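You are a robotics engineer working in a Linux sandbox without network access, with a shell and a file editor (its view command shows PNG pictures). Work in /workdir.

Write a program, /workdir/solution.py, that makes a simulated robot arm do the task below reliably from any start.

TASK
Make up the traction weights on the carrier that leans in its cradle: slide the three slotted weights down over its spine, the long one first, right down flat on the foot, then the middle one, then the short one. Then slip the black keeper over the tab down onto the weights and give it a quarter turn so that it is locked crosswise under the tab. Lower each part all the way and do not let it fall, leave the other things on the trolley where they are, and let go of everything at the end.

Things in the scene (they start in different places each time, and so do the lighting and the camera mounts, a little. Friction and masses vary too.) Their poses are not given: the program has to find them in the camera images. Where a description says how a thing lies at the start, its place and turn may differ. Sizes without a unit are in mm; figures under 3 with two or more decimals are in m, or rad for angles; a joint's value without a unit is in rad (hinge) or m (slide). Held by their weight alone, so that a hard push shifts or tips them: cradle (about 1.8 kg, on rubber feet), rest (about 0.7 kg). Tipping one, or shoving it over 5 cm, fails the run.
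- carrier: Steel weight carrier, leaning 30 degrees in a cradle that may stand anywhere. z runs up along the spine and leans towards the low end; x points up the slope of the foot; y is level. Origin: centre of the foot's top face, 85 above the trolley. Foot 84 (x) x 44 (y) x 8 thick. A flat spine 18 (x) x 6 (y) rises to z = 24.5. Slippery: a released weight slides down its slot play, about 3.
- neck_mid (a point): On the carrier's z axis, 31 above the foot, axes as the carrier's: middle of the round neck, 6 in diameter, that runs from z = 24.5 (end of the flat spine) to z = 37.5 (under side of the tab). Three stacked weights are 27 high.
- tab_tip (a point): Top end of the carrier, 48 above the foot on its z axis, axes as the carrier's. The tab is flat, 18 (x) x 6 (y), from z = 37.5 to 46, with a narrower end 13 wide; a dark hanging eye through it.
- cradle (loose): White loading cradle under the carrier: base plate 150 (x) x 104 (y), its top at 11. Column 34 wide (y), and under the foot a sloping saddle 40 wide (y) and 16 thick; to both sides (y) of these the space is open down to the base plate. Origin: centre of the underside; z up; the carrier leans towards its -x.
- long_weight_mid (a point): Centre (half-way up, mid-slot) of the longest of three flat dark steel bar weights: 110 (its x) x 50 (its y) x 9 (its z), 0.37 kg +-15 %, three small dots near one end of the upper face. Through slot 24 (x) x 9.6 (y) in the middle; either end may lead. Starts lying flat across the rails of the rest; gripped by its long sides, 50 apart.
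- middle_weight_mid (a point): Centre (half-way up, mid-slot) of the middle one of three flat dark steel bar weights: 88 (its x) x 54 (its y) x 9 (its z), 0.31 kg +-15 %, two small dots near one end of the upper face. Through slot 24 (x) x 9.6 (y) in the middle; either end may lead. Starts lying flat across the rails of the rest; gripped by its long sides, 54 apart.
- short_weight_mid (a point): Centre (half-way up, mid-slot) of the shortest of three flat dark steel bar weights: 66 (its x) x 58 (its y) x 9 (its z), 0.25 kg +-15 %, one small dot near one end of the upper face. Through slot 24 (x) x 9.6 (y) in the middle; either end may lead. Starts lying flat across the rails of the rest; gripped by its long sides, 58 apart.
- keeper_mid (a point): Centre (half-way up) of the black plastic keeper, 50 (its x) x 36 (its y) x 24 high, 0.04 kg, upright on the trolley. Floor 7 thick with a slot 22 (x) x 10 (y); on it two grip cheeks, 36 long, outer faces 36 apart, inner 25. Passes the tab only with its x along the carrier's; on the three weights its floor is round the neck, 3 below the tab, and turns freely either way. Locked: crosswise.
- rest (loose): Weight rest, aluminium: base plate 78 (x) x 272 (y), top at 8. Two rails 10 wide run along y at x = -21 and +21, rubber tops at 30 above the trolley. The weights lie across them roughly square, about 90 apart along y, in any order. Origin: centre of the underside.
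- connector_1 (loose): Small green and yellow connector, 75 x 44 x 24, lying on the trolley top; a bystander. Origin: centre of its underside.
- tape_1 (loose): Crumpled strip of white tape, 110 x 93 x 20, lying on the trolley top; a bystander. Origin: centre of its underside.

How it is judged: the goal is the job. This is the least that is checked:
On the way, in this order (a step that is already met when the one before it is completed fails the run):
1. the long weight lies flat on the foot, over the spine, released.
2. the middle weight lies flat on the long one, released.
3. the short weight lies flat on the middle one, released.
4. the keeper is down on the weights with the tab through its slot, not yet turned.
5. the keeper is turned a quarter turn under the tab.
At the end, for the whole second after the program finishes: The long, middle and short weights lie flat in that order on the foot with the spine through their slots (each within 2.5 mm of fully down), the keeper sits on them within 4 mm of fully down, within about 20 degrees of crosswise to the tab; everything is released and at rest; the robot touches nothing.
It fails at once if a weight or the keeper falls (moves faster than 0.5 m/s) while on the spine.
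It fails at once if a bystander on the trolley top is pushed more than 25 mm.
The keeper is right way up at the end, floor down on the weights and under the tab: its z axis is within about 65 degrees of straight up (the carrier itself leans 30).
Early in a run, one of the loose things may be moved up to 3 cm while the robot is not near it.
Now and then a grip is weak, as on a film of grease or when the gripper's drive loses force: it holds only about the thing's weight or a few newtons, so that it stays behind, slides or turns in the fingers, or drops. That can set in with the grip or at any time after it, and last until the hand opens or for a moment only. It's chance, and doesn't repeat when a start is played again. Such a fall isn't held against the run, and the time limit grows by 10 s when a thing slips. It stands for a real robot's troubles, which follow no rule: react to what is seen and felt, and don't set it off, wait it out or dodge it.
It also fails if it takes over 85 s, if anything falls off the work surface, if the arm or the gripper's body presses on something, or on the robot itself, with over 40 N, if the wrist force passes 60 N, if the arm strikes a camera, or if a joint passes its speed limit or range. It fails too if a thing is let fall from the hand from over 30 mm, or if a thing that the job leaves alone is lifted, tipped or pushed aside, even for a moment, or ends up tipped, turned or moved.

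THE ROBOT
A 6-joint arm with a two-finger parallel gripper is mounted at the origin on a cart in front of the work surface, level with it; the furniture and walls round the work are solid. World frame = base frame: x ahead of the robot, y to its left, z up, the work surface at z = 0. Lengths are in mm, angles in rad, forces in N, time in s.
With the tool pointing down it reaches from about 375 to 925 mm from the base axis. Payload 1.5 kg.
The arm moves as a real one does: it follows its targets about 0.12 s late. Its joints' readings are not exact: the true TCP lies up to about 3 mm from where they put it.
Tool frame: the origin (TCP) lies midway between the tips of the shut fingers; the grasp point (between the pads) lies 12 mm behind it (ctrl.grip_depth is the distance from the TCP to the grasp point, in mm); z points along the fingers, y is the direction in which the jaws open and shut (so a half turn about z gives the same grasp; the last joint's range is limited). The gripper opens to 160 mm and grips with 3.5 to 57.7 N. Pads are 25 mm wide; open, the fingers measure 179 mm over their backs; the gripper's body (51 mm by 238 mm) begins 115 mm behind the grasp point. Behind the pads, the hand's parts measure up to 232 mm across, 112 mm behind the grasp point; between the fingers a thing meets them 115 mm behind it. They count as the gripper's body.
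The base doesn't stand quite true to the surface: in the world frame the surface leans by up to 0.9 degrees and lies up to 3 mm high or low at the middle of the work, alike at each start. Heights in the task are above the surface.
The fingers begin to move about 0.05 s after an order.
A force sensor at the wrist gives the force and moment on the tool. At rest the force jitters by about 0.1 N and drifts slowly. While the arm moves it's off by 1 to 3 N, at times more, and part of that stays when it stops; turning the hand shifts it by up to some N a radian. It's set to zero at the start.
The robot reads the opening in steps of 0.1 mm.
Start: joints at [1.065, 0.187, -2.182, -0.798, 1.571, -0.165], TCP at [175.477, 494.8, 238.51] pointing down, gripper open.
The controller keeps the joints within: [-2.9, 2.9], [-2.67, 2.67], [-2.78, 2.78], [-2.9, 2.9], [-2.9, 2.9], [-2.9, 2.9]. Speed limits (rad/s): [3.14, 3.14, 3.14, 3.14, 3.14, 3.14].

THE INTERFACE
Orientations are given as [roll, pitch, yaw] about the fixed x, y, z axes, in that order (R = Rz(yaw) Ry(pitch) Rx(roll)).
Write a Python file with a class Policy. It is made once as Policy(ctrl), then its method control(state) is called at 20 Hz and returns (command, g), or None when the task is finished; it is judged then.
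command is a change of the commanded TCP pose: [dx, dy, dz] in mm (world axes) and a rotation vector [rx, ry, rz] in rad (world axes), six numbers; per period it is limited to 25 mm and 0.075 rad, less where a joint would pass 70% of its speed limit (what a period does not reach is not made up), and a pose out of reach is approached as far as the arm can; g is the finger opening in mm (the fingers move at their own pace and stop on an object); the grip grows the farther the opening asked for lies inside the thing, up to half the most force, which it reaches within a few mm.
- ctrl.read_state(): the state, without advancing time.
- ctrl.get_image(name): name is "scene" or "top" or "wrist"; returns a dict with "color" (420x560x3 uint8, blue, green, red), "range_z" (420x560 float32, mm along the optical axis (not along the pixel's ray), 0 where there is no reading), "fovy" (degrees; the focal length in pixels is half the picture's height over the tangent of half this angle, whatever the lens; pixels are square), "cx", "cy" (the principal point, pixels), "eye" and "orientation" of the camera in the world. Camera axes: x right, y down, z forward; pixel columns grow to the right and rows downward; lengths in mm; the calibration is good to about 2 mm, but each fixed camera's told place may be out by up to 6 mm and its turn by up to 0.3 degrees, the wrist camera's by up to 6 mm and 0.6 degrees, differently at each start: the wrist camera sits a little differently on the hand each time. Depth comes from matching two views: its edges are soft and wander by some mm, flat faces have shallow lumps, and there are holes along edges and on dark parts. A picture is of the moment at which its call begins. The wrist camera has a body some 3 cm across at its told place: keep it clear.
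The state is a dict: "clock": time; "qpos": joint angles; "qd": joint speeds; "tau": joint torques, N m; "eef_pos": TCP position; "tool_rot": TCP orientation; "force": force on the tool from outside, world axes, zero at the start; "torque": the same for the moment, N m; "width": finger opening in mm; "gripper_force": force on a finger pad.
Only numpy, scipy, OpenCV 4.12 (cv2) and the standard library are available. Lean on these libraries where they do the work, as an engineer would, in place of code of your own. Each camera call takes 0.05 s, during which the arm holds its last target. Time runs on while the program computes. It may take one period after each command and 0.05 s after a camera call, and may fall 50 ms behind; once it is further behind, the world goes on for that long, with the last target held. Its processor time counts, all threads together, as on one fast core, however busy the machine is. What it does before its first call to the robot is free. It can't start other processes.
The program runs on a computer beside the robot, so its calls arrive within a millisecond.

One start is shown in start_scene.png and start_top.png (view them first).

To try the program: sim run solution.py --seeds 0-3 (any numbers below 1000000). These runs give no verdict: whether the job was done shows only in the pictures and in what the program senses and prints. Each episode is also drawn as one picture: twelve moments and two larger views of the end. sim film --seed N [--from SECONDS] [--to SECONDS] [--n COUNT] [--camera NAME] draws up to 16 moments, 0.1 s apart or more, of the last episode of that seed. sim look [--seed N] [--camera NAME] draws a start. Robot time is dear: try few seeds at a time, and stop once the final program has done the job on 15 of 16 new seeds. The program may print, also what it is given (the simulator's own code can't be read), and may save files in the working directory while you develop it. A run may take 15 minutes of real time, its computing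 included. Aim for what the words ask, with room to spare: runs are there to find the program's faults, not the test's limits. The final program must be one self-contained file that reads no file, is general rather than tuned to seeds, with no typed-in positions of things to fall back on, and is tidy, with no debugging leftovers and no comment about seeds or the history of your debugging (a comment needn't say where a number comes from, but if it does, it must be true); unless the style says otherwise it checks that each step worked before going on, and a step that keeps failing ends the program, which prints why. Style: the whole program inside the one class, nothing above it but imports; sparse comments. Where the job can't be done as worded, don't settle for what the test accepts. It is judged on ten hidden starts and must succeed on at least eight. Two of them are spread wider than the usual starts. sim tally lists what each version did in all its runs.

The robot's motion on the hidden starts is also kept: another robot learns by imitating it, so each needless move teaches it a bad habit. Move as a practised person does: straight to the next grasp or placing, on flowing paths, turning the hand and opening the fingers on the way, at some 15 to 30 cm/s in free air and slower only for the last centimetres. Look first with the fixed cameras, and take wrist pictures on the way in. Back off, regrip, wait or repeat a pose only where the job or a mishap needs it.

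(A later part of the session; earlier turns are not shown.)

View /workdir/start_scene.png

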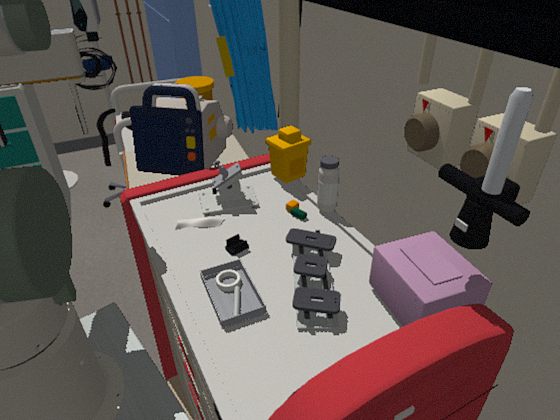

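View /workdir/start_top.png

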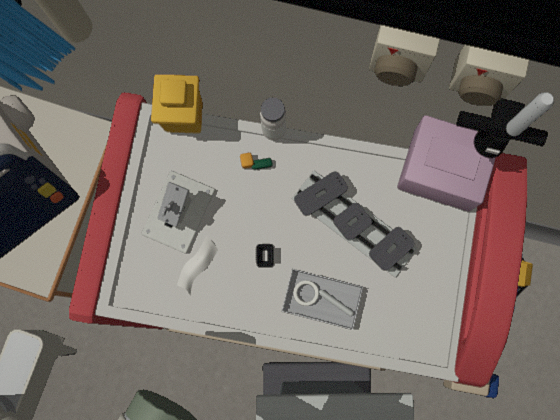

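```bash
cd /workdir && cat -n solution.py | sed -n 1,480p
```

```bash
cd /workdir && cat -n solution.py | sed -n 481,1000p
```

```text
     1	from itertools import product
     2	from types import SimpleNamespace as Record
     3	
     4	import cv2
     5	import numpy as np
     6	from scipy.optimize import least_squares
     7	from scipy.spatial.transform import Rotation
     8	
     9	
    10	class Policy:
    11	    """Stacks three slotted weights on the leaning carrier and locks them with the keeper.
    12	
    13	    Poses are 4x4 matrices in mm. A part's frame lies in the middle of its underside.
    14	    """
    15	
    16	    DT, LAG = 0.05, 0.15
    17	    CRUISE, ACCEL, SPIN, JOINT_SPEED = 270.0, 750.0, 1.2, 1.6
    18	    TAB_TOP, HOVER = 48.0, 55.0
    19	    FOLD_LIMIT = 0.055
    20	    # Shapes of a transfer, plainest first: height of the arch, outward bow in mm, lateness of the hand's turn.
    21	    ARCHES = sorted(product((1, 0.5, 1.6, 2.4), (0, 30, 70, 120), (1, 0.65, 1.6)),
    22	                    key=lambda shape: abs(shape[0] - 1) + shape[1] / 70 + 0.3 * (shape[2] != 1))
    23	    KEEPER = 3
    24	    DROPPED, BLOCKED, UNSEEN, ASKEW = ("slipped out of the fingers", "met an obstacle", "was not seen where expected",
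    25	                                       "sits badly in the fingers")
    26	
    27	    class Failure(Exception):
    28	        pass
    29	
    30	    def __init__(self, ctrl):
    31	        cv2.setNumThreads(1)
    32	        self.ctrl = ctrl
    33	        self.flip = self.pose(rotvec=(np.pi, 0, 0))
    34	        self.lean = self.pose((0, 0, 85), (0, -np.pi / 6, 0))
    35	        self.parts = [self.weight("long weight", 110, 50, 0), self.weight("middle weight", 88, 54, 9),
    36	                      self.weight("short weight", 66, 58, 18), self.keeper()]
    37	        self.foot = self.block(42, 22, -8, 0)
    38	        self.tab = np.vstack([self.block(9, 3, 37.5, 46), self.block(6.5, 3, 46, 48)])
    39	        # Commands are increments on the robot's home pose.
    40	        self.sent = self.pose((175.477, 494.8, 238.51), (0, 0, 1.23)) @ self.flip
    41	        self.target = self.sent.copy()
    42	        self.velocity = np.zeros(3)
    43	        self.opening = 160.0
    44	        self.mount = self.held = None
    45	        self.stacked, self.loaded = 0, False
    46	        self.doubt = 100.0  # variance of the tab's place, mm^2
    47	        self.job = self.run()
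    48	
    49	    def control(self, state):
    50	        self.state = state
    51	        self.hand = self.rpy_pose(state["eef_pos"], state["tool_rot"])
    52	        try:
    53	            next(self.job)
    54	        except StopIteration:
    55	            return None
    56	        except self.Failure as why:
    57	            print("Stopped:", why)
    58	            return None
    59	        step = self.gap(self.sent, self.target)
    60	        step /= max(1, np.linalg.norm(step[:3]) / 24.5, np.linalg.norm(step[3:]) / 0.074)
    61	        self.sent = self.shifted(self.sent, step)
    62	        self.velocity = (self.velocity + step[:3] / self.DT) / 2
    63	        return step, self.opening
    64	
    65	    # ---- geometry ----
    66	
    67	    @staticmethod
    68	    def pose(p=(0, 0, 0), rotvec=(0, 0, 0)):
    69	        T = np.eye(4)
    70	        T[:3, :3] = cv2.Rodrigues(np.array(rotvec, float))[0]
    71	        T[:3, 3] = p
    72	        return T
    73	
    74	    def rpy_pose(self, p, rpy):
    75	        return self.pose(p, Rotation.from_euler("xyz", rpy).as_rotvec())
    76	
    77	    @staticmethod
    78	    def gap(A, B):
    79	        return np.r_[B[:3, 3] - A[:3, 3], Rotation.from_matrix(B[:3, :3] @ A[:3, :3].T).as_rotvec()]
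    80	
    81	    def shifted(self, T, step):
    82	        S = self.pose(rotvec=step[3:]) @ T
    83	        S[:3, 3] = T[:3, 3] + step[:3]
    84	        return S
    85	
    86	    @staticmethod
    87	    def apply(T, pts):
    88	        return pts @ T[:3, :3].T + T[:3, 3]
    89	
    90	    @staticmethod
    91	    def ease(u):
    92	        u = np.clip(u, 0, 1)
    93	        return u * u * (3 - 2 * u)
    94	
    95	    @staticmethod
    96	    def block(a, b, z0, z1, y=0, radius=0):
    97	        arc = np.linspace(0, np.pi / 2, 4 if radius else 1)
    98	        ring = np.vstack([np.c_[sx * (a - radius) + radius * np.cos(arc + k * np.pi / 2),
    99	                                sy * (b - radius) + radius * np.sin(arc + k * np.pi / 2) + y]
   100	                          for k, (sx, sy) in enumerate([(1, 1), (-1, 1), (-1, -1), (1, -1)])])
   101	        return np.vstack([np.c_[ring, np.full(len(ring), z)] for z in (z0, z1)])
   102	
   103	    @staticmethod
   104	    def patch(a, b, z, hole=(0, 0), step=4):
   105	        """Points with normals on a level rectangle, leaving out its middle."""
   106	        x, y = np.meshgrid(np.linspace(-a, a, int(2 * a / step) + 1), np.linspace(-b, b, int(2 * b / step) + 1))
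   107	        keep = (abs(x) >= hole[0]) | (abs(y) >= hole[1])
   108	        return np.c_[x[keep], y[keep], np.tile([z, 0, 0, 1], (keep.sum(), 1))]
   109	
   110	    def weight(self, name, length, width, seat):
   111	        return Record(name=name, is_keeper=False, home=None, clutter=None, width=width, seat=seat, top=9, tips=0.8, darks=[0.72], noise=(0.7, 1.5),
   112	                      solids=[self.block(length / 2, width / 2, 0, 9, radius=10)],
   113	                      rims=np.split(self.block(12, 4.8, 0, 9), 2),
   114	                      faces=self.patch(length / 2 - 6, width / 2 - 5, 9, hole=(15, 8)))
   115	
   116	    def keeper(self):
   117	        cheeks = [self.block(18, 2.75, 7, 24, y) for y in (-15.25, 15.25)]
   118	        return Record(name="keeper", is_keeper=True, home=None, clutter=None, width=36, seat=27, top=7, tips=12.0, darks=[0.4, 0.56], noise=(0.7, 1.5),
   119	                      solids=[self.block(25, 18, 0, 7, radius=8)] + cheeks,
   120	                      rims=np.split(self.block(11, 5, 0, 7), 2),
   121	                      faces=np.vstack([self.patch(21, 7, 7, hole=(14, 99), step=2),
   122	                                       self.patch(14, 15.25, 24, hole=(99, 15), step=2)]))
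   123	
   124	    def stack_solids(self):
   125	        """The foot and the weights on it, in the cradle's frame."""
   126	        slabs = [p.solids[0] + (-3, 0, p.seat) for p in self.parts[:min(self.stacked, self.KEEPER)]]
   127	        return [self.apply(self.lean, s) for s in [self.foot] + slabs]
   128	
   129	    def cradle_model(self):
   130	        top = self.patch(26, 18, 9 * min(self.stacked, self.KEEPER), hole=(99, 9))
   131	        top = np.c_[self.apply(self.lean, top[:, :3]), top[:, 3:] @ self.lean[:3, :3].T]
   132	        loose = [self.tab] + [self.foot] * (self.stacked == 0)
   133	        return Record(solids=[self.apply(self.lean, s) for s in loose] + [self.block(75, 52, 3, 11)], rims=[],
   134	                      faces=np.vstack([top, self.patch(68, 45, 11, (58, 34), 8), self.patch(110, 90, 0, (90, 68), 14)]),
   135	                      noise=(0, 1.0), layered=True)
   136	
   137	    def hand_solids(self, width):
   138	        return [self.block(13, 5, -125, 0, y) for y in (width / 2 + 5, -width / 2 - 5)] + [self.block(26, 119, -200, -124)]
   139	
   140	    # ---- vision ----
   141	
   142	    def look(self, camera="wrist"):
   143	        state = self.ctrl.read_state()
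   144	        im = self.ctrl.get_image(camera)
   145	        z = im["range_z"] if camera == "wrist" else cv2.medianBlur(im["range_z"], 5)
   146	        near = cv2.blur(z, (5, 5)) / np.maximum(cv2.blur(np.float32(z > 0), (5, 5)), 1e-3)
   147	        v = Record(f=z.shape[0] / 2 / np.tan(np.radians(im["fovy"]) / 2), c=np.array([im["cx"], im["cy"]]),
   148	                   T=self.rpy_pose(im["eye"], im["orientation"]), width=state["width"],
   149	                   hand=self.rpy_pose(state["eef_pos"], state["tool_rot"]), z=np.where(z > 0, z, near),
   150	                   grey=cv2.GaussianBlur(np.float32(cv2.max(cv2.max(im["color"][..., 0], im["color"][..., 1]),
   151	                                                            im["color"][..., 2])), (3, 3), 0.6),
   152	                   stride=2 if camera == "wrist" else 1, screens=[])
   153	        if camera == "wrist" and self.mount is not None:
   154	            v.T = v.hand @ self.mount
   155	            v.screens = self.hulls(v, v.hand, self.hand_solids(v.width))
   156	        return v
   157	
   158	    @staticmethod
   159	    def project(v, pts):
   160	        return pts[:, :2] / np.maximum(pts[:, 2:], 20) * v.f + v.c
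   161	
   162	    @staticmethod
   163	    def sample(img, uv):
   164	        return cv2.remap(img, np.float32(uv).reshape(len(uv), -1, 2), None, cv2.INTER_LINEAR,
   165	                         borderMode=cv2.BORDER_REPLICATE)
   166	
   167	    def hulls(self, v, T, solids):
   168	        found, to_camera = [], np.linalg.solve(v.T, T)
   169	        for solid in solids:
   170	            pts = self.apply(to_camera, solid)
   171	            uv = self.project(v, pts)
   172	            i = cv2.convexHull(np.float32(uv), returnPoints=False)[:, 0]
   173	            side = np.roll(uv[i], -1, 0) - uv[i]
   174	            length = np.linalg.norm(side, axis=1) + 1e-9
   175	            n = np.c_[side[:, 1], -side[:, 0]] / length[:, None]
   176	            found.append(Record(pts=pts[i], uv=uv[i], n=n, d=(uv[i] * n).sum(1), length=length))
   177	        return found
   178	
   179	    @staticmethod
   180	    def outside(hull, uv):
   181	        return (uv @ hull.n.T - hull.d).max(1)
   182	
   183	    def in_sight(self, v, uv, screens):
   184	        seen = (uv > 6).all(1) & (uv < np.array(v.z.shape[::-1]) - 6).all(1)
   185	        for hull in screens:
   186	            seen &= self.outside(hull, uv) > 3
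   187	        return seen
   188	
   189	    def outline(self, v, T, model, screens):
   190	        """Camera-frame points on the model's visible silhouette, with image normals pointing off the material."""
   191	        solids, rims = self.hulls(v, T, model.solids), self.hulls(v, T, model.rims)
   192	        pts, normals = [], []
   193	        for k, hull in enumerate(solids + rims):
   194	            count = np.minimum(hull.length / 3 + 0.3, 80).astype(int)
   195	            i = np.repeat(np.arange(len(count)), count)
   196	            t = (np.arange(len(i)) - (np.cumsum(count) - count)[i] + 1) / (count[i] + 1)
   197	            p = hull.pts[i] + (np.roll(hull.pts, -1, 0) - hull.pts)[i] * t[:, None]
   198	            uv = self.project(v, p)
   199	            keep = self.in_sight(v, uv, screens)
   200	            hole = k >= len(solids)
   201	            for other in solids[:k] if hasattr(model, "layered") else solids[hole:]:
   202	                if other is not hull:
   203	                    keep &= self.outside(other, uv) > -0.2
   204	            for other in rims if hole else ():
   205	                keep &= self.outside(other, uv) < 0.01
   206	            pts.append(p[keep])
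   207	            normals.append(hull.n[i][keep] * (-1 if hole else 1))
   208	        return np.vstack(pts), np.vstack(normals)
   209	
   210	    def edges(self, img, uv, n, reach, least):
   211	        """Distance along each normal to the clearest rising edge, and whether there is one."""
   212	        s = np.arange(-reach - 1.5, reach + 1.6, 0.5)
   213	        line = self.sample(img, uv[:, None] + n[:, None] * s[:, None])
   214	        rise, s = line[:, 4:] - line[:, :-4], s[2:-2]
   215	        score = rise / (line[:, 4:] + line[:, :-4] + 10) ** 1.5 / (1 + (s / reach) ** 2)
   216	        r, i = np.arange(len(uv)), score[:, 1:-1].argmax(1) + 1
   217	        for _ in range(3):
   218	            i = np.clip(i + np.argmax([rise[r, i - 1], rise[r, i], rise[r, i + 1]], 0) - 1, 1, len(s) - 2)
   219	        a, b, c = rise[r, i - 1], rise[r, i], rise[r, i + 1]
   220	        return s[i] + 0.25 * (c - a) / np.maximum(2 * b - a - c, 1e-6), (b > least) & (b >= a) & (b >= c)
   221	
   222	    def fit(self, v, start, model, sigma, reaches=(7, 4, 2.5, 2), screens=(), bias=0.25):
   223	        """Robust pose fit to colour edges, depth edges and flat faces; sigma is the trust in the start pose."""
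   224	        screens, prior, T = v.screens + list(screens), np.diag(1 / np.square(sigma)), start
   225	        for reach in reaches:
   226	            C = np.linalg.solve(v.T, T)
   227	            p, n = self.outline(v, T, model, screens)
   228	            if len(p) < 12:
   229	                return Record(T=start, score=0, count=0, error=9)
   230	            uv = self.project(v, p)
   231	            depth = self.sample(v.z, uv[:, None] + n[:, None] * np.array([[-2], [0], [2]]))
   232	            clear = depth.min(1) > p[:, 2] - getattr(model, "slack", 25) - 2 * reach
   233	            g = np.c_[n * v.f / p[:, 2:], -(n * (uv - v.c)).sum(1) / p[:, 2]]
   234	            rows, matched = [], np.zeros(len(p), bool)
   235	            for img, least, noise in zip((v.grey, v.z), (8, 2), model.noise):
   236	                if noise:
   237	                    e, ok = self.edges(img, uv, n, reach, least)
   238	                    ok &= clear
   239	                    matched |= ok & (abs(e + bias) < 1.3)
   240	                    rows.append((p[ok], g[ok], e[ok] + bias, np.full(ok.sum(), noise)))
   241	            score = matched.sum() / max(clear.sum(), 1)
   242	            if len(model.faces):
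   243	                q, m = self.apply(C, model.faces[:, :3]), model.faces[:, 3:] @ C[:3, :3].T
   244	                uq = self.project(v, q)
   245	                e = (self.sample(v.z, uq)[:, 0] / q[:, 2] - 1) * (q * m).sum(1)
   246	                seen = self.in_sight(v, uq, screens) & (e < 25)
   247	                score = min(score, (abs(e[seen]) < 2).sum() / max(seen.sum(), 1))
   248	                ok = seen & (abs(e) < 2 * reach)
   249	                rows.append((q[ok], m[ok], e[ok], np.full(ok.sum(), 1.2)))
   250	            p, g, e, noise = (np.concatenate(column) for column in zip(*rows))
   251	            p, g = (p - C[:3, 3]) @ C[:3, :3], g @ C[:3, :3]
   252	            J = np.c_[g, np.cross(p, g)]
   253	            drift, step = self.gap(np.eye(4), np.linalg.solve(start, T)), np.zeros(6)
   254	            for scale in (reach, reach / 2, reach / 3, reach / 3):
   255	                Jw = J.T / noise ** 2 / (1 + ((e - J @ step) / scale) ** 2) ** 1.5
   256	                step = np.linalg.solve(Jw @ J + prior, Jw @ e - prior @ drift)
   257	            T = T @ self.pose(step[:3], step[3:])
   258	        return Record(T=T, score=score, count=matched.sum(), error=np.median(np.r_[abs(e), 9]), cov=np.linalg.inv(Jw @ J + prior))
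   259	
   260	    def calibrate(self, v):
   261	        """Finds where the wrist camera really sits, from the outlines of the black pads."""
   262	        half = v.width / 2
   263	        faces = [(x, s * half, z, 0, -s, 0) for s in (-1, 1) for x in (-6, 0, 6) for z in range(-60, -8, 5)]
   264	        pads = Record(solids=[self.block(11.3, 1.2, -68.2, -1.5, s * (half + 1.37)) for s in (-1, 1)], rims=[],
   265	                      faces=np.array(faces), noise=(0.5, 0), slack=999)
   266	        found = max((self.fit(v, v.hand @ self.pose((x, 0, z)), pads, [9, 9, 9, 0.005, 0.005, 0.005], (12, 7, 4, 3, 2, 2), bias=0)
   267	                     for x in (-3, 3) for z in (-8, -4, 0, 4)), key=lambda f: f.score - f.error)
   268	        if found.score < 0.6:
   269	            raise self.Failure("the wrist camera does not show the finger pads where they should be")
   270	        self.mount, self.lens = np.linalg.solve(found.T, v.T), v
   271	        v.T = v.hand @ self.mount
   272	
   273	    def cloud(self, v):
   274	        if not hasattr(v, "points"):
   275	            keep = np.uint8(v.z > 0)
   276	            for hull in v.screens:
   277	                cv2.fillConvexPoly(keep, np.int32(hull.uv), 0)
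   278	            y, x = np.nonzero(cv2.erode(keep, np.ones((3, 3)))[::v.stride, ::v.stride])
   279	            y, x = y * v.stride, x * v.stride
   280	            z = v.z[y, x]
   281	            v.points = self.apply(v.T, np.c_[(x - v.c[0]) / v.f * z, (y - v.c[1]) / v.f * z, z])
   282	            v.shade = v.grey[y, x] / np.percentile(v.grey[y, x][abs(v.points[:, 2]) < 15][::7], 75) \
   283	                if (abs(v.points[:, 2]) < 15).any() else v.grey[y, x] / 200
   284	        return v.points
   285	
   286	    def surface(self, v):
   287	        """Frame on the trolley top under the world's origin, and the trolley's outline."""
   288	        pts = self.cloud(v)[::5]
   289	        reach = np.hypot(pts[:, 0], pts[:, 1])
   290	        pts = pts[(abs(pts[:, 2]) < 20) & (reach > 280) & (reach < 950)]
   291	        A, flat = np.c_[pts[:, :2], np.ones(len(pts))], np.ones(len(pts), bool)
   292	        for limit in (10, 6, 4, 4):
   293	            plane = np.linalg.lstsq(A[flat], pts[flat, 2], rcond=None)[0]
   294	            flat = abs(A @ plane - pts[:, 2]) < limit
   295	        cells = np.zeros((200, 200), np.uint8)
   296	        height = pts[:, 2] - A @ plane
   297	        i = np.int32(pts[abs(height) < 8, :2] / 10 + 100)
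   298	        cells[i[:, 1], i[:, 0]] = 1
   299	        cells = cv2.morphologyEx(cv2.dilate(cells, np.ones((3, 3))), cv2.MORPH_OPEN, np.ones((5, 5)))
   300	        rim = max(cv2.findContours(cells, cv2.RETR_EXTERNAL, cv2.CHAIN_APPROX_SIMPLE)[0], key=cv2.contourArea)
   301	        return self.pose((0, 0, plane[2]), (plane[1], -plane[0], 0)), (cv2.convexHull(rim)[:, 0] - 99.5) * 10
   302	
   303	    def search(self, v, frame, solids, band, dark, span, turns, cell=2, region=None):
   304	        """Best match of the solids' footprint, in plan view, to what lies within a band of heights."""
   305	        q = self.apply(np.linalg.inv(frame), self.cloud(v))
   306	        radius, play = 72 // cell, int(span / cell)
   307	        half = radius + play
   308	        keep = (abs(q[:, 0]) < cell * half) & (abs(q[:, 1]) < cell * half) & (q[:, 2] < 170) & (q[:, 2] > -20)
   309	        q, shade, size = q[keep], v.shade[keep], 2 * half + 1
   310	        i = np.int32(np.round(q[:, :2] / cell)) + half
   311	        votes = np.where((q[:, 2] > band[0]) & (q[:, 2] < band[1]) & (shade < dark), 1, -1)
   312	        total, count = (np.float32(np.bincount(i[:, 1] * size + i[:, 0], w, size * size)).reshape(size, size) for w in (votes, None))
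   313	        plan = np.where(count > 0, total / np.maximum(count, 1), np.sign(cv2.blur(total, (3, 3))))
   314	        allowed = np.full((2 * play + 1,) * 2, region is None, np.uint8)
   315	        if region is not None:
   316	            corners = self.apply(np.linalg.inv(frame), np.c_[region, np.zeros(len(region))])[:, :2]
   317	            cv2.fillConvexPoly(allowed, np.int32(corners / cell + play), 1)
   318	        best = (-1, 0, (0, 0))
   319	        for turn in np.radians(turns):
   320	            shape = np.zeros((4 * (2 * radius + 1),) * 2, np.uint8)
   321	            for s in solids:
   322	                xy = 4 * (self.apply(self.pose(rotvec=(0, 0, turn)), s)[:, :2] / cell + radius) + 1.5
   323	                cv2.fillConvexPoly(shape, cv2.convexHull(np.int32(np.round(xy))), 255)
   324	            shape = np.float32(cv2.resize(shape, None, fx=0.25, fy=0.25, interpolation=cv2.INTER_AREA)) / 255
   325	            stencil = 2 * shape - cv2.dilate(shape, np.ones((16 // cell + 1,) * 2))
   326	            _, top, _, at = cv2.minMaxLoc(cv2.matchTemplate(plan, stencil, cv2.TM_CCORR), allowed)
   327	            best = max(best, (top / abs(stencil).sum(), turn, at))
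   328	        score, turn, at = best
   329	        return Record(T=frame @ self.pose((*cell * (np.array(at) - play), 0), (0, 0, turn)), score=score)
   330	
   331	    def search_trolley(self, v, table, solids, band, darks, turns=range(0, 180, 12)):
   332	        low, high = self.trolley.min(0), self.trolley.max(0)
   333	        frame, found = table @ self.pose((*(low + high) / 2, 0)), []
   334	        for dark in darks:
   335	            rough = self.search(v, frame, solids, band, dark, (high - low).max() / 2, turns, 4, self.trolley)
   336	            found.append(self.search(v, rough.T, solids, band, dark, 8, range(-9, 10, 3)))
   337	        return max(found, key=lambda f: f.score)
   338	
   339	    def ignore(self, v, T, half, top=np.inf):
   340	        q = self.apply(np.linalg.inv(T), self.cloud(v))
   341	        v.shade[(abs(q[:, 0]) < half[0]) & (abs(q[:, 1]) < half[1]) & (q[:, 2] < top)] = np.inf
   342	
   343	    def survey(self):
   344	        v = self.look("top")
   345	        self.table, self.trolley = self.surface(v)
   346	        # The calibrated wrist camera knows the trolley's height better than the one overhead.
   347	        seen = self.cloud(self.lens)[::5]
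   348	        seen = seen[[cv2.pointPolygonTest(np.float32(self.trolley), xy, True) > 30 for xy in seen[:, :2].tolist()]]
   349	        height = self.apply(np.linalg.inv(self.table), seen)[:, 2]
   350	        rise = np.median(height[abs(height) < 15]) if (abs(height) < 15).sum() > 100 else 0
   351	        self.table[2, 3] += rise
   352	        pts = self.cloud(v) + (0, 0, rise)
   353	        scenery = pts[::24][np.linalg.norm(pts[::24, :2] - self.hand[:2, 3], axis=1) > 200]
   354	        near = (pts[:, :2] > self.trolley.min(0) - 30).all(1) & (pts[:, :2] < self.trolley.max(0) + 30).all(1) & (pts[:, 2] > -30)
   355	        v.points, v.shade = pts[near], v.shade[near]
   356	
   357	        found = self.search_trolley(v, self.table, self.stack_solids(), (50, 138), [9])
   358	        if found.score < 0.4:
   359	            raise self.Failure("cannot find the carrier")
   360	        q = self.apply(np.linalg.inv(found.T), v.points)
   361	        q = q[(abs(q[:, 0]) < 36) & (abs(q[:, 1]) < 20) & (q[:, 2] > 50)]
   362	        backwards = np.polyfit(q[:, 0], q[:, 2], 1)[0] < 0
   363	        self.cradle = found.T @ self.pose((4, 0, 0), (0, 0, np.pi)) if backwards else found.T
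   364	        self.ignore(v, self.cradle, (60, 35))
   365	        self.tall = scenery[(np.hypot(scenery[:, 0], scenery[:, 1]) > 400) & (scenery[:, 2] > 60) & (scenery[:, 2] < 450)
   366	                            & (np.linalg.norm(scenery[:, :2] - self.cradle[:2, 3], axis=1) > 70)]
   367	
   368	        turns = range(0, 180, 12)
   369	        for part in self.parts:
   370	            found = self.search_trolley(v, self.table, part.solids, (-8, 30) if part.is_keeper else (18, 50), part.darks,
   371	                                        range(0, 180, 12) if part.is_keeper else turns)
   372	            if found.score < 0.4:
   373	                raise self.Failure(f"cannot find the {part.name}")
   374	            part.T = found.T @ self.pose((0, 0, 0 if part.is_keeper else 30))
   375	            self.ignore(v, part.T, part.solids[0].max(0) + 3)
   376	            # The weights lie roughly parallel, which tells the nearly square one's length from its width.
   377	            turns = np.degrees(np.arctan2(part.T[1, 0], part.T[0, 0])) + np.arange(-36, 37, 12)
   378	
   379	    @property
   380	    def carrier(self):
   381	        return self.cradle @ self.lean
   382	
   383	    def track_cradle(self, v, part=None):
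   384	        if part is not None:
   385	            v = Record(**{**vars(v), "screens": v.screens + self.hulls(v, v.hand @ self.held, part.solids)})
   386	        model, sigma = self.cradle_model(), [8, 8, 4, 0.01, 0.01, 0.1]
   387	        found = self.fit(v, self.cradle, model, sigma, (5, 3, 2, 2))
   388	        if found.score < 0.75:
   389	            rough = self.search(v, self.cradle, self.stack_solids(), (48, 140), 9, 44, range(-18, 19, 6))
   390	            found = max(found, self.fit(v, rough.T, model, sigma), key=lambda f: f.score)
   391	        if found.score < 0.65 or found.count < 35:
   392	            return False
   393	        tip = self.lean @ self.pose((0, 0, self.TAB_TOP))
   394	        lever = np.c_[np.eye(3), np.cross(np.eye(3), tip[:3, 3]).T]
   395	        spread = np.trace(lever @ found.cov @ lever.T) + (np.linalg.norm(v.hand[:3, 3] - (self.cradle @ tip)[:3, 3]) / 140) ** 4
   396	        step = self.gap(self.cradle @ tip, found.T @ tip)
   397	        if np.linalg.norm(step[:3]) > 1.6 + 1.5 * np.sqrt(spread):
   398	            self.doubt = 100.0
   399	        gain = self.doubt / (self.doubt + spread)
   400	        self.doubt *= 1 - gain
   401	        self.cradle = self.shifted(self.cradle @ tip, gain * step) @ np.linalg.inv(tip)
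   402	        return True
   403	
   404	    def track_part(self, v, part):
   405	        sigma = [8, 8, 6, 0.05, 0.05, 0.2]
   406	        found = self.fit(v, part.T, part, sigma)
   407	        if found.score < 0.8:
   408	            band = (-12, 35) if part.is_keeper else (-6, 25)
   409	            rough = max((self.search(v, part.T, part.solids, band, dark, 44, range(-30, 31, 6)) for dark in part.darks),
   410	                        key=lambda f: f.score)
   411	            found = max(found, self.fit(v, rough.T, part, sigma, (10, 7, 4, 2.5, 2)), key=lambda f: f.score)
   412	        if found.score > 0.6 and found.count > 30:
   413	            part.T = found.T
   414	            return True
   415	        return False
   416	
   417	    def track_held(self, v, part):
   418	        sigma, screens = [6, 2, 6, 0.05, 0.3, 0.03], self.hulls(v, self.carrier, [self.tab])
   419	        if np.linalg.solve(self.carrier, v.hand @ self.held)[2, 3] > self.TAB_TOP - 12 or not self.on_axis(self.hand):
   420	            screens = []
   421	        found = self.fit(v, v.hand @ self.held, part, sigma, (5, 3, 2), screens)
   422	        for pitch in np.radians([0, 12, -12, 25, -25, 40, -40, 60, -60]):
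   423	            if found.score > 0.75:
   424	                break
   425	            guess = v.hand @ self.held @ self.pose((0, 0, -3), (0, pitch, 0))
   426	            found = max(found, self.fit(v, guess, part, sigma, (14, 9, 5, 3, 2), screens), key=lambda f: f.score)
   427	        held = np.linalg.solve(v.hand, found.T)
   428	        if found.score > 0.6 and (abs(held[:3, 3]) < (45, 5, 28)).all():
   429	            self.held = held
   430	
   431	    def seated(self, v, part, turn=0):
   432	        """Whether the picture shows the part right down on the stack."""
   433	        seat = self.carrier @ self.pose((-2, 0, part.seat), (0, 0, turn))
   434	        found = self.fit(v, seat, part, [4, 3, 4, 0.1, 0.1, 0.2], screens=self.hulls(v, self.carrier, [self.tab]))
   435	        off = self.gap(np.eye(4), np.linalg.solve(seat, found.T))
   436	        return found.score > 0.55 and abs(off[2]) < 2.2 and np.hypot(*off[3:5]) < 0.08 and abs(off[5]) < 0.25
   437	
   438	    def on_spine(self, v, part):
   439	        """Looks for the part anywhere along the spine."""
   440	        screens = self.hulls(v, self.carrier, [self.tab])
   441	        found = max((self.fit(v, self.carrier @ self.pose((-2, 0, h), (0, 0, turn)), part, [4, 4, 6, 0.2, 0.2, 0.3],
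   442	                              (10, 6, 3, 2), screens)
   443	                     for h in np.arange(part.seat, self.TAB_TOP + 4, 7)
   444	                     for turn in ((0, 0.5, -0.5, 1, -1, 1.57) if part.is_keeper and h < 30 else (0,))),
   445	                    key=lambda f: f.score)
   446	        if found.score > 0.7 and found.count > 40:
   447	            part.T = found.T
   448	            return True
   449	        return False
   450	
   451	    def candidates(self, v, part):
   452	        """Where a fallen part may lie, level or leaning on something; likeliest first."""
   453	        pts, found = self.cloud(v), []
   454	        if (abs(pts[:, 2]) < 12).sum() < 3000:
   455	            return found
   456	        table = self.surface(v)[0]
   457	        for other in self.parts[self.stacked + 1:]:
   458	            self.ignore(v, other.T, other.solids[0].max(0) + 3, other.top + 3)
   459	        for band in ((-8, 32), (25, 65)) if part.is_keeper else ((4, 24), (11, 45), (33, 70)):
   460	            rough = self.search_trolley(v, table, part.solids, band, part.darks)
   461	            q = self.apply(np.linalg.inv(rough.T), pts)
   462	            q = q[(abs(q[:, :2]) < (part.solids[0].max(0)[0] - 5, 9 if part.is_keeper else 20)).all(1)
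   463	                  & (v.shade < part.darks[-1]) & (q[:, 2] < 75)]
   464	            if rough.score > 0.25 and len(q) > 30:
   465	                a, b, c = least_squares(lambda k: q[:, :2] @ k[:2] + k[2] - q[:, 2], (0, 0, np.median(q[:, 2])), loss="cauchy").x
   466	                rough.T = rough.T @ self.pose((0, 0, c), np.arctan((b, -a, 0))) @ self.pose((0, 0, -part.top))
   467	                found.append(rough)
   468	        return [f.T for f in sorted(found, key=lambda f: -f.score)]
   469	
   470	    def on_trolley(self, v, part):
   471	        fits = []
   472	        for guess in self.candidates(v, part):
   473	            band = (-8, 30) if part.is_keeper else (part.top - 3, part.top + 3)
   474	            for turns in (range(-40, 50, 10), range(50, 140, 10)):
   475	                rough = self.search(v, guess, part.solids, band, part.darks[-1], 24, turns)
   476	                fits.append(self.fit(v, rough.T, part, [12, 12, 6, 0.2, 0.2, 0.4], (10, 7, 4, 2.5, 2)))
   477	        found = max((f for f in fits if f.score > 0.7 and f.count > 40), key=lambda f: f.score, default=None)
   478	        if found:
   479	            part.T = found.T
   480	        return bool(found)
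```

```text
   481	
   482	    def in_view(self, pts, part=None):
   483	        """Whether the wrist camera would now see most of these points past the hand and its load."""
   484	        v = Record(**{**vars(self.lens), "T": self.hand @ self.mount})
   485	        screens = self.hulls(v, self.hand, self.hand_solids(self.state["width"]))
   486	        if part is not None:
   487	            screens += self.hulls(v, self.hand @ self.held, part.solids)
   488	        return self.in_sight(v, self.project(v, self.apply(np.linalg.inv(v.T), pts)), screens).mean() > 0.7
   489	
   490	    # ---- motion ----
   491	
   492	    def on_axis(self, T):
   493	        x, y, z = np.linalg.solve(self.carrier, T)[:3, 3]
   494	        return np.hypot(x, y) < 25 and -5 < z < 80
   495	
   496	    @staticmethod
   497	    def joints(p, R):
   498	        """The arm's joint angles, in its working posture, for arrays of TCP positions and rotations."""
   499	        upper, fore, axis = 420.47, 333.94, R[:, :, 2]
   500	        wrist = p - 275.17 * axis
   501	        base = np.arctan2(wrist[:, 1], wrist[:, 0]) - np.arcsin(86.33 / np.hypot(wrist[:, 0], wrist[:, 1]))
   502	        out, side = np.c_[np.cos(base), np.sin(base), 0 * base], np.c_[-np.sin(base), np.cos(base), 0 * base]
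   503	        link = np.cross(axis, side)
   504	        link /= np.linalg.norm(link, axis=1)[:, None]
   505	        r, z = ((wrist - 206.47 * link) * out).sum(1), (wrist - 206.47 * link)[:, 2] - 339.56
   506	        elbow = np.arccos(np.clip((r * r + z * z - upper ** 2 - fore ** 2) / (2 * upper * fore), -1, 1))
   507	        slope = np.arctan2(r, z) + np.arctan2(upper * np.sin(elbow), fore + upper * np.cos(elbow))
   508	        return np.c_[base, slope - elbow, -elbow, np.arctan2((link * out).sum(1), link[:, 2]) - slope,
   509	                     np.arccos(-(axis * side).sum(1)), np.arctan2(-(link * R[:, :, 1]).sum(1), (link * R[:, :, 0]).sum(1))]
   510	
   511	    def fold(self, p, R):
   512	        """How far the elbow or the wrist would be bent past an angle that keeps the arm clear of itself."""
   513	        return (abs(self.joints(p, R)) - (2.7, 2.4, 2.68, 2.78, 2.7, 2.7)).max(1)
   514	
   515	    def strain(self, *poses):
   516	        poses = np.array(poses)
   517	        return max(0, self.fold(poses[:, :3, 3], poses[:, :3, :3]).max())
   518	
   519	    def obstacles(self):
   520	        tops = [self.patch(42, 22, 0, step=14)] + [self.patch(*p.solids[0].max(0)[:2] + 2, p.seat + p.top, step=14)
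   521	                                                   for p in self.parts[:self.stacked]]
   522	        return np.vstack([self.apply(self.carrier, np.vstack([np.vstack(tops)[:, :3], self.tab])), self.tall])
   523	
   524	    def clearance(self, p, R, pts, width, part=None):
   525	        """Least distance, for each pose, from the hand and its load to the given points."""
   526	        pts = pts[np.linalg.norm(pts[:, None] - p[::4], axis=2).min(1) < 300]
   527	        solids = self.hand_solids(width)
   528	        solids.append(self.block(20, 20, -220, -180) + self.mount[:3, 3] * (1, 1, 0))
   529	        local = (pts - p[:, None]) @ R
   530	        boxes = [(solid, local) for solid in solids]
   531	        if part is not None:
   532	            boxes.append((part.solids[0], self.apply(np.linalg.inv(self.held), local)))
   533	        apart = [np.maximum(box.min(0) - q, q - box.max(0)).max(2).min(1, initial=99) for box, q in boxes]
   534	        return np.min(apart, 0)
   535	
   536	    def route(self, goal, leave, arrive, part=None, sweep=None, end_speed=0):
   537	        """A flowing path: straight out along `leave`, an arch, and in against `arrive`, level from `sweep` if given."""
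   538	        start, u = self.target, np.linspace(0, 1, 41)[:, None]
   539	        w = np.linspace(0, 1, 13)[:, None]
   540	        tail = goal[:3, 3] + ((1 - w) * arrive if sweep is None else (1 - w ** 2) * arrive + (1 - w) ** 2 * sweep)
   541	        a, b = start[:3, 3] + leave, tail[0]
   542	        up, back = (d / max(np.linalg.norm(d), 1e-6) for d in (leave, arrive if sweep is None else sweep))
   543	        turn, span = self.gap(start, goal)[3:], np.linalg.norm(b - a)
   544	        outward = (a + b) * (1, 1, 0) / np.hypot(*(a + b)[:2])
   545	        options = []
   546	        for rise, bow, timing in self.ARCHES:
   547	            k = rise * min(0.3 * span, 60)
   548	            arch = (1 - u) ** 3 * a + 3 * u * (1 - u) ** 2 * (a + k * up) + 3 * u * u * (1 - u) * (b + k * back) + u ** 3 * b
   549	            arch += bow * min(1, span / 300) * outward * np.sin(np.pi * u) ** 2
   550	            share = (self.ease(u ** timing) + self.ease(u ** timing / 0.9)) / 2
   551	            R = Rotation.from_rotvec(share * turn).as_matrix() @ start[:3, :3]
   552	            fold = self.fold(arch, R)
   553	            cost = 500 * max(0, fold.max() - max(0.01, fold[0], fold[-1]) - 0.01)
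   554	            if not options or cost < min(option[0] for option in options):
   555	                room = self.clearance(arch[::2], R[::2], self.obstacles(), 76 if part is None else part.width, part)
   556	                cost += max(0, min(16, room[0] - 1, room[-1] - 1) - room.min()) ** 2
   557	                options.append((cost, arch, share))
   558	            if cost == 0:
   559	                break
   560	        _, arch, share = min(options, key=lambda option: option[0])
   561	        p = np.vstack([start[:3, 3] + w[:-1] * leave, arch, tail[1:]])
   562	        return self.timed(p, np.r_[np.zeros(12), share[:, 0], np.ones(12)], turn, 150 if part is None else 70, end_speed)
   563	
   564	    def line(self, goal, speed=150):
   565	        step, u = self.gap(self.target, goal), np.linspace(0, 1, 30)
   566	        return self.timed(self.target[:3, 3] + u[:, None] * step[:3], u, step[3:], speed, 0)
   567	
   568	    def timed(self, p, share, turn, start_speed, end_speed):
   569	        """Times a path within the limits on speed, turning rate and acceleration; slow near both ends."""
   570	        travel, angle = np.linalg.norm(np.diff(p, axis=0), axis=1), np.diff(share) * np.linalg.norm(turn)
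   571	        ds = np.maximum(np.hypot(travel, 120 * angle), 1e-6)
   572	        s = np.r_[0, np.cumsum(ds)]
   573	        heading = np.diff(p, axis=0) / ds[:, None]
   574	        bend = np.linalg.norm(np.diff(heading, axis=0), axis=1) / np.maximum((ds[1:] + ds[:-1]) / 2, 1)
   575	        q = self.joints(p, Rotation.from_rotvec(share[:, None] * turn).as_matrix() @ self.target[:3, :3])
   576	        swing = abs(np.diff(np.unwrap(q, axis=0), axis=0)).max(1)
   577	        speed = ds / np.max([travel / self.CRUISE, angle / self.SPIN, swing / self.JOINT_SPEED, 1e-9 + 0 * ds], 0)
   578	        speed = np.r_[0, np.minimum(np.minimum(speed[1:], speed[:-1]), np.sqrt(1.5 * self.ACCEL / (bend + 1e-9))), end_speed]
   579	        speed = np.minimum(speed, np.minimum(start_speed + 4 * s, 35 + 3.5 * (s[-1] - s)))
   580	        for order in (range(len(ds)), range(len(ds) - 1, -1, -1)):
   581	            for i in order:
   582	                speed[i + 1] = min(speed[i + 1], np.sqrt(speed[i] ** 2 + 2 * self.ACCEL * ds[i]))
   583	                speed[i] = min(speed[i], np.sqrt(speed[i + 1] ** 2 + 2 * self.ACCEL * ds[i]))
   584	        time = np.r_[0, np.cumsum(2 * ds / np.maximum(speed[1:] + speed[:-1], 1e-3))]
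   585	        left = travel.sum() - np.r_[0, np.cumsum(travel)]
   586	        return Record(start=self.target, time=time, track=np.c_[p - p[0], share[:, None] * turn, share, left])
   587	
   588	    def follow(self, path, goal=None, watch=None, part=None, opening=None):
   589	        """Runs along a path, bending it towards the newest goal. Returns what went wrong, if anything.
   590	
   591	        watch.observe gets a wrist picture at each of watch.marks (mm before the end); the first mark waits for
   592	        watch.ready, and the arm stops short by watch.hold.
   593	        """
   594	        end = self.shifted(path.start, path.track[-1, :6])
   595	        t, t_arm, pace, pictures = 0.0, 0.0, 1.0, 0
   596	        wanted, eased, offset = np.zeros((3, 6))
   597	        calm = self.state["force"].copy()
   598	        while t < path.time[-1] or np.linalg.norm((wanted - offset)[:3]) > 0.5:
   599	            force = self.state["force"]
   600	            if part is not None and self.dropped(part):
   601	                return self.DROPPED
   602	            if np.linalg.norm(force - calm) > 14 and np.linalg.norm(force) > np.linalg.norm(calm) + 10:
   603	                return self.BLOCKED
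   604	            calm += 0.1 * (force - calm)
   605	            left, arm_left = np.interp((t, t_arm), path.time, path.track[:, 7])
   606	            due = sum(mark > arm_left for mark in watch.marks) if watch else 0
   607	            if due > 1 or due and (pictures or watch.ready()):
   608	                watch.marks, pictures = watch.marks[due:], pictures + 1
   609	                trouble = watch.observe(self.look())
   610	                if trouble:
   611	                    return trouble
   612	            if goal is not None:
   613	                wanted = self.gap(end, goal())
   614	            eased = eased + 0.4 * (wanted - eased)
   615	            offset = offset + 0.5 * (eased - offset)
   616	            behind = np.linalg.norm((wanted - offset) * (1, 1, 1, 50, 50, 50))
   617	            stop = behind > 2 and left < 25 + 2 * behind or watch is not None and left < watch.hold
   618	            pace += 0.5 * ((not stop) - pace)
   619	            t += pace * self.DT
   620	            t_arm += (t - t_arm) * self.DT / (self.LAG + self.DT)
   621	            now = np.array([np.interp(t, path.time, column) for column in path.track.T])
   622	            self.target = self.shifted(self.shifted(path.start, now[:6]), offset * min(1, 2 * now[6]))
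   623	            if opening is not None and now[6] > 0.02:
   624	                self.opening = opening
   625	            yield
   626	        return None
   627	
   628	    def steer(self, goal, mm=3.5, rad=0.02):
   629	        step = self.gap(self.target, goal)
   630	        self.target = self.shifted(self.target, step / max(1, np.linalg.norm(step[:3]) / mm, np.linalg.norm(step[3:]) / rad))
   631	
   632	    def wait(self, seconds):
   633	        for _ in range(round(seconds / self.DT)):
   634	            yield
   635	
   636	    def brake(self):
   637	        velocity = self.velocity
   638	        for share in (0.75, 0.5, 0.25) if np.linalg.norm(velocity) > 60 else ():
   639	            self.target = self.shifted(self.target, np.r_[share * velocity * self.DT, 0, 0, 0])
   640	            yield
   641	
   642	    def back_off(self, distance):
   643	        self.target = self.hand.copy()
   644	        yield
   645	        yield
   646	        yield from self.follow(self.line(self.target @ self.pose((0, 0, -distance))))
   647	
   648	    def squeeze(self, part):
   649	        self.opening = part.width - 12
   650	        for _ in range(9):
   651	            yield
   652	            if self.state["gripper_force"] > 20:
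   653	                break
   654	
   655	    def release(self, part):
   656	        self.opening, self.loaded = part.width + 18, False
   657	        for _ in range(10):
   658	            yield
   659	            if self.state["width"] > part.width + 7:
   660	                break
   661	
   662	    def dropped(self, part):
   663	        return self.state["width"] < part.width - 3.5
   664	
   665	    def way_out(self):
   666	        """The straight first leg of a move: off the spine, or up from where the fingers are."""
   667	        if self.on_axis(self.hand):
   668	            return self.carrier[:3, 2] * max(6, self.HOVER - np.linalg.solve(self.carrier, self.target)[2, 3])
   669	        return np.array([0, 0, np.clip(self.table[2, 3] + 55 - self.target[2, 3], 0, 30)])
   670	
   671	    # ---- the job ----
   672	
   673	    def grip_pose(self, part, pitch=0, roll=0, shift=0):
   674	        rise = part.tips + 12.5 * abs(np.sin(pitch)) - part.width / 2 * abs(np.sin(roll))
   675	        return self.pose(rotvec=(roll, 0, 0)) @ self.pose((shift - 8 * np.sin(pitch), 0, rise), (0, pitch, 0)) @ self.flip
   676	
   677	    def viewpoint(self, part):
   678	        """Where, beside the tab on the side the part comes from, the camera sees the tab past the load."""
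   679	        return np.array([-4, np.copysign(62, np.linalg.solve(self.carrier, part.T)[1, 3]), self.HOVER + 12])
   680	
   681	    def strain_at_carrier(self, part, grip):
   682	        side = self.viewpoint(part)
   683	        poses = [self.carrier @ self.pose(p) @ grip for p in ((0, 0, part.seat), (0, 0, self.HOVER + 6), side * (1, 0.5, 1), side)]
   684	        strain = self.strain(*poses[:2]) + max(0, self.strain(poses[2]) - 0.02)
   685	        if self.doubt > 50:
   686	            # The cradle has not been seen from close by yet and may have been nudged towards the robot.
   687	            nudge = np.r_[-25 * self.cradle[:2, 3] / np.hypot(*self.cradle[:2, 3]), 0, 0, 0, 0]
   688	            strain += max(0, self.strain(*(self.shifted(pose, nudge) for pose in poses)) - self.FOLD_LIMIT)
   689	        return strain
   690	
   691	    def choose_grip(self, part):
   692	        """Picks the end that leads, and departs from a square, central grip only as far as reach and room ask."""
   693	        options, obstacles, fallen = [], self.obstacles(), part.clutter is not None
   694	        for pitch in np.radians((-12, 0, 8, 16) if fallen else (0, 4, 8, 12, 16, 20)):
   695	            base = 2 * abs(pitch) + 40 * self.strain_at_carrier(part, self.grip_pose(part, pitch)) * (0.2 if fallen else 1)
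   696	            for half, level, shift in product((0, np.pi), range(1 + fallen), (0, -10, 10)[:1 + 2 * fallen]):
   697	                T = part.T @ self.pose(rotvec=(0, 0, half))
   698	                grip = self.grip_pose(part, pitch, -level * np.arcsin(T[2, 1]), shift)
   699	                hand = T @ grip
   700	                at = hand[None, :3, 3], hand[None, :3, :3]
   701	                cost = base + np.arccos(np.clip(T[:2, 0] @ self.cradle[:2, 0], -1, 1)) + level + 0.04 * abs(shift)
   702	                cost += 0.3 * np.linalg.norm(self.gap(self.target, hand)[3:])
   703	                cost += 40 * max(0, self.strain(hand, hand @ self.pose((0, 0, -30))) - 0.03)
   704	                cost += 0.3 * max(0, 6 - self.clearance(*at, obstacles, part.width + 17)[0])
   705	                if fallen:
   706	                    cost += 0.6 * max(0, -self.clearance(*at, part.clutter, part.width + 12)[0])
   707	                options.append((cost, T, grip))
   708	        _, part.T, grip = min(options, key=lambda option: option[0])
   709	        return grip
   710	
   711	    def fetch(self, part):
   712	        """Goes to the part and closes on it. Returns what went wrong, if anything."""
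   713	        if self.on_axis(part.T):
< truncated lines 234-236 >
...     else:
   717	            grip = self.choose_grip(part)
   718	        path = self.route(part.T @ grip, self.way_out(), 30 * part.T[:3, 2])
   719	
   720	        def observe(v):
   721	            if self.track_part(v, part):
   722	                watch.hold = 0
   723	            return self.UNSEEN if watch.hold and not watch.marks else None
   724	
   725	        watch = Record(marks=[135, 55], hold=50, observe=observe, ready=lambda: self.in_view(self.apply(part.T, part.faces[:, :3])))
   726	        trouble = yield from self.follow(path, lambda: part.T @ grip, watch, opening=part.width + (17 if part.clutter is None else 12))
   727	        if trouble:
   728	            return trouble
   729	        for tick in range(14):
   730	            if np.linalg.norm(self.hand[:3, 3] - self.target[:3, 3]) < 2:
   731	                break
   732	            if tick == 7 and np.linalg.norm(self.state["force"]) < 6:
   733	                # A step the controller cut short is never made up, so the tally of steps may be off.
   734	                self.sent = self.hand.copy()
   735	            yield
   736	        self.opening = part.width - 12
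   737	        yield
   738	        if self.doubt > 50:
   739	            found = self.search(self.look("top"), self.cradle, self.stack_solids(), (50, 138), 9, 44, range(-15, 16, 3))
   740	            if found.score > 0.6:
   741	                self.cradle = found.T
   742	        yield from self.squeeze(part)
   743	        if self.state["gripper_force"] < 12 and not self.dropped(part):
   744	            print(f"The grip on the {part.name} is weak; gripping again.")
   745	            yield from self.release(part)
   746	            yield from self.squeeze(part)
   747	        self.held = np.linalg.solve(self.hand, part.T)
   748	        if part.home is None:
   749	            part.home = part.T
   750	        return "was missed" if abs(self.state["width"] - part.width) > 3 else None
   751	
   752	    def hand_for(self, x, y, height, turn=0):
   753	        return self.carrier @ self.pose((x, y, height), (0, 0, turn)) @ np.linalg.inv(self.held)
   754	
   755	    def askew(self):
   756	        pitch, roll = np.degrees(np.arcsin(abs(self.held[:2, 2])))
   757	        return pitch > 30 or roll > 7 or self.strain(self.hand_for(0, 0, self.HOVER + 3)) > self.FOLD_LIMIT
   758	
   759	    def carry(self, part):
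   760	        """Brings the part over the tab; an unconfirmed carrier is passed at close range for a picture."""
   761	        unsure, axis = self.doubt > 50, self.carrier[:3, 2]
   762	        sweep = self.carrier[:3, :2] @ self.viewpoint(part)[:2] if unsure else None
   763	        path = self.route(self.hand_for(0, 0, self.HOVER), self.way_out(), (12 if unsure else 5) * axis, part, sweep, 30)
   764	        self.doubt += 0.05
   765	
   766	        def observe(v):
   767	            self.track_held(v, part)
   768	            seen = watch.marks and self.track_cradle(v, part)
   769	            if unsure and len(watch.marks) == 1 and not seen:
   770	                return self.UNSEEN
   771	            return self.ASKEW if self.askew() else None
   772	
   773	        watch = Record(marks=[175, 74, 14] if unsure else [140, 14], hold=0, observe=observe,
   774	                       ready=lambda: self.in_view(self.apply(self.carrier, self.tab), part))
   775	        trouble = yield from self.follow(path, lambda: self.hand_for(0, 0, self.HOVER), watch, part)
   776	        if trouble not in (self.UNSEEN, self.BLOCKED):
   777	            return trouble
   778	        yield from self.back_off(20) if trouble == self.BLOCKED else self.brake()
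   779	        return (yield from self.look_aside(part))
   780	
   781	    def lower(self, part, aim):
   782	        """Slides the part down the spine until it lands, yielding to side forces."""
   783	        aim, trim, speed, weak = np.array(aim, float), np.zeros(2), 30.0, 0
   784	        height = np.linalg.solve(self.carrier, self.target @ self.held)[2, 3]
   785	        calm = self.state["force"].copy()
   786	        for tick in range(160):
   787	            at = np.linalg.solve(self.carrier, self.hand @ self.held)[:3, 3]
   788	            force = (self.state["force"] - calm) @ self.carrier[:3, :3]
   789	            if self.dropped(part) or force[2] > 5 or at[2] < part.seat - 2:
   790	                break
   791	            weak = 3 if self.state["gripper_force"] < 15 else max(0, weak - 1)
   792	            if weak and tick % 2:
   793	                self.track_held(self.look(), part)
   794	                if self.askew():
   795	                    break
   796	                height = np.linalg.solve(self.carrier, self.target @ self.held)[2, 3]
   797	            if at[2] > self.TAB_TOP + 1:
   798	                calm += 0.4 * (self.state["force"] - calm)
   799	            else:
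   800	                aim += np.clip(0.04 * (force[:2] - np.clip(force[:2], -2.5, 2.5)), -0.3, 0.3)
   801	            astray = np.linalg.norm(aim - at[:2])
   802	            if astray < 1.5 or speed == 0:
   803	                trim += 0.1 * (aim - at[:2])
   804	            # Slow where the slot meets the tab and the shoulder of the spine, and at the seat.
   805	            wanted = min(np.interp(height, (21, 22, 26, 31, 40, 44, 50, 55), (40, 20, 20, 50, 50, 17, 17, 30)),
   806	                         max(9, 8 + 4 * (height - part.seat)))
   807	            if astray > 0.9 and self.TAB_TOP < at[2] and height < self.TAB_TOP + 2:
   808	                wanted = 0
   809	            speed = min(wanted, speed + 12)
   810	            height -= speed * self.DT
   811	            self.steer(self.hand_for(*(aim + trim), height))
   812	            yield
   813	        lead = np.linalg.solve(self.carrier, self.hand)[2, 3] - np.linalg.solve(self.carrier, self.target)[2, 3]
   814	        self.target = self.shifted(self.target, np.r_[(lead + 0.3) * self.carrier[:3, 2], 0, 0, 0])
   815	        yield
   816	
   817	    def look_aside(self, part):
   818	        """Steps aside so that the load no longer hides the tab, looks, and comes back over it."""
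   819	        here = np.linalg.solve(self.carrier, self.hand)[1, 3]
   820	        for side in (-75, 75) if here < -20 else (75, -75):
   821	            aside = self.hand_for(0, side, self.HOVER + 14)
   822	            if self.strain(aside) > self.FOLD_LIMIT - 0.01:
   823	                continue
   824	            if (yield from self.follow(self.route(aside, self.way_out(), np.zeros(3), part), part=part)) == self.DROPPED:
   825	                return self.DROPPED
   826	            yield from self.wait(0.15)
   827	            self.doubt += 2
   828	            v = self.look()
   829	            self.track_held(v, part)
   830	            if self.track_cradle(v, part):
   831	                if self.askew():
   832	                    return self.ASKEW
   833	                back = self.route(self.hand_for(0, 0, self.HOVER), np.zeros(3), 10 * self.carrier[:3, 2], part)
   834	                return (yield from self.follow(back, part=part))
   835	        return "found no carrier to go on"
   836	
   837	    def thread(self, part):
   838	        """Lowers the part onto the stack, feeling for the slot if it catches."""
   839	        aims = [(0, 0), (0, 0), (0, 1.5), (0, -1.5), (2.5, 0), (-2.5, 0), (0, 0)]
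   840	        for attempt, aim in enumerate(aims[:-1]):
   841	            yield from self.lower(part, aim)
   842	            v = self.look()
   843	            if self.dropped(part):
   844	                return self.DROPPED
   845	            self.track_held(v, part)
   846	            height = np.linalg.solve(self.carrier, v.hand @ self.held)[2, 3]
   847	            if height < part.seat + 2:
   848	                return None
   849	            if self.askew():
   850	                return self.ASKEW
   851	            print(f"The {part.name} stopped {height - part.seat:.0f} mm above its seat; trying again.")
   852	            if height < 30:
   853	                self.doubt += 1
   854	                self.track_cradle(v)
   855	            if attempt == 0 and height > self.TAB_TOP - 5:
   856	                trouble = yield from self.look_aside(part)
   857	            else:
   858	                trouble = yield from self.follow(self.line(self.hand_for(*aims[attempt + 1], height + 5), 40), part=part)
   859	            if trouble:
   860	                return trouble
   861	        return "keeps catching on the carrier"
   862	
   863	    def lock(self, part):
   864	        """Turns the keeper crosswise, whichever way is easier on the arm."""
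   865	        at = np.linalg.solve(self.carrier, self.target @ self.held)
   866	        first = np.arctan2(at[1, 0], at[0, 0])
   867	        last = min((np.pi / 2, -np.pi / 2), key=lambda turn: 5 * abs(turn - first) - 0.5 * turn * self.state["qpos"][5]
   868	                   + 40 * self.strain(self.hand_for(0, 0, at[2, 3] + 25, turn)))
   869	        for u in np.linspace(0, 1, 8 + int(18 * abs(last - first)))[1:]:
   870	            if self.dropped(part):
   871	                return
   872	            self.steer(self.hand_for(at[0, 3] * (1 - u) - 0.8 * u, at[1, 3] * (1 - u), part.seat + 0.8,
   873	                                     first + (last - first) * self.ease(u)), 1.5, min(0.074, 0.015 + 0.5 * u))
   874	            yield
   875	        yield from self.wait(0.15)
   876	
   877	    def place(self, part):
   878	        """One try at the whole step. Returns what went wrong, if anything."""
   879	        trouble = yield from self.fetch(part)
   880	        if not trouble and not self.on_axis(part.T):
   881	            self.loaded = True
   882	            trouble = self.ASKEW if self.askew() else (yield from self.carry(part))
   883	        if not trouble and not (part.is_keeper and np.linalg.solve(self.carrier, self.hand @ self.held)[2, 3] < part.seat + 2):
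   884	            self.loaded = True
   885	            trouble = yield from self.thread(part)
   886	        if trouble:
   887	            return trouble
   888	        if part.is_keeper:
   889	            yield from self.lock(part)
   890	        yield from self.release(part)
   891	        return None if self.confirm(part, self.look()) else "is not seated"
   892	
   893	    def put_back(self, part):
   894	        """Sets the part down where it was picked up, as level as the hand can hold it."""
   895	        home = min((part.home, part.home @ self.pose(rotvec=(0, 0, np.pi))), key=lambda T: -T[:3, 0] @ self.hand[:3, 0])
   896	        slant = np.arctan2(-self.held[0, 2], -self.held[2, 2])
   897	        pts = np.vstack([self.apply(self.held, np.vstack(part.solids)), self.block(13, part.width / 2, 0, 0)])
   898	        for limit in np.radians([40, 25, 10, 0]):
   899	            turned = self.pose(rotvec=(0, np.clip(slant, -limit, limit), 0)) @ self.flip
   900	            centre = (turned @ self.held)[:2, 3]
   901	            goal = home @ self.pose((*-centre, 4 - self.apply(turned, pts)[:, 2].min())) @ turned
   902	            if self.strain(goal, goal @ self.pose((0, 0, -25))) < 0.03:
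   903	                break
   904	        part.T = home
   905	        leave = self.way_out() + 10 * self.carrier[:3, 2] * self.on_axis(self.hand)
   906	        if (yield from self.follow(self.route(goal, leave, 25 * part.home[:3, 2], part), part=part)):
   907	            return
   908	        yield from self.wait(0.1)
   909	        calm = self.state["force"].copy()
   910	        for _ in range(60):
   911	            if (self.state["force"] - calm)[2] > 3 or self.dropped(part) or self.target[2, 3] < part.home[2, 3] - 1:
   912	                break
   913	            self.target = self.shifted(self.target, np.r_[-0.6 * part.home[:3, 2], 0, 0, 0])
   914	            yield
   915	        self.target = self.hand.copy()
   916	
   917	    def confirm(self, part, v):
   918	        if not self.seated(v, part, np.pi / 2 * part.is_keeper):
   919	            return False
   920	        self.stacked += 1
   921	        if not part.is_keeper:
   922	            self.doubt += 1
   923	            self.track_cradle(v)
   924	        return True
   925	
   926	    def recover(self, part, trouble):
   927	        """Frees the hand after a mishap and finds the part again. True if it turns out to be in its place."""
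   928	        spots = [self.hand[:2, 3] - 0.1 * self.velocity[:2]]
   929	        yield from self.back_off(25) if trouble == self.BLOCKED else self.brake()
   930	        if self.loaded and not self.dropped(part):
   931	            yield from self.put_back(part)
   932	        yield from self.release(part)
   933	        yield from self.wait(0.2)
   934	        for attempt in range(5):
   935	            v = self.look()
   936	            if np.linalg.norm(self.hand[:2, 3] - self.carrier[:2, 3]) < 110:
   937	                if self.confirm(part, v):
   938	                    return True
   939	                if self.on_spine(v, part):
   940	                    return False
   941	            if self.track_part(v, part) or self.on_trolley(v, part):
   942	                pts = self.cloud(v)[::2]
   943	                q = self.apply(np.linalg.inv(part.T), pts)
   944	                part.clutter = pts[(abs(q[:, :2]) < 60).all(1) & (abs(q[:, 1]) > part.width / 2 + 4)]
   945	                return False
   946	            if attempt == 1:
   947	                spots = [T[:2, 3] for camera in ("top", "scene") for T in self.candidates(self.look(camera), part)[:1]]
   948	                spots.append((self.carrier[:2, 3] + (part.T if part.home is None else part.home)[:2, 3]) / 2)
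   949	            if not spots:
   950	                break
   951	            spot = spots.pop(0)
   952	            bearing, reach = np.arctan2(spot[1], spot[0]), max(np.hypot(*spot) - 45, 410)
   953	            above = self.pose(rotvec=(0, 0, bearing)) @ self.pose((reach, 0, 175)) @ self.flip
   954	            yield from self.follow(self.route(above, self.way_out(), np.zeros(3)), opening=130)
   955	            yield from self.wait(0.15)
   956	        raise self.Failure(f"cannot find the {part.name} lying right way up on the trolley")
   957	
   958	    def run(self):
   959	        self.calibrate(self.look())
   960	        self.survey()
   961	        for part in self.parts:
   962	            for _ in range(5):
   963	                trouble = yield from self.place(part)
   964	                if not trouble:
   965	                    break
   966	                print(f"The {part.name} {trouble}.")
   967	                if (yield from self.recover(part, trouble)):
   968	                    break
   969	            else:
   970	                raise self.Failure(f"the {part.name} could not be placed in five tries")
   971	        yield from self.follow(self.line(self.shifted(self.target, np.r_[40 * self.carrier[:3, 2], 0, 0, 0])))
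```

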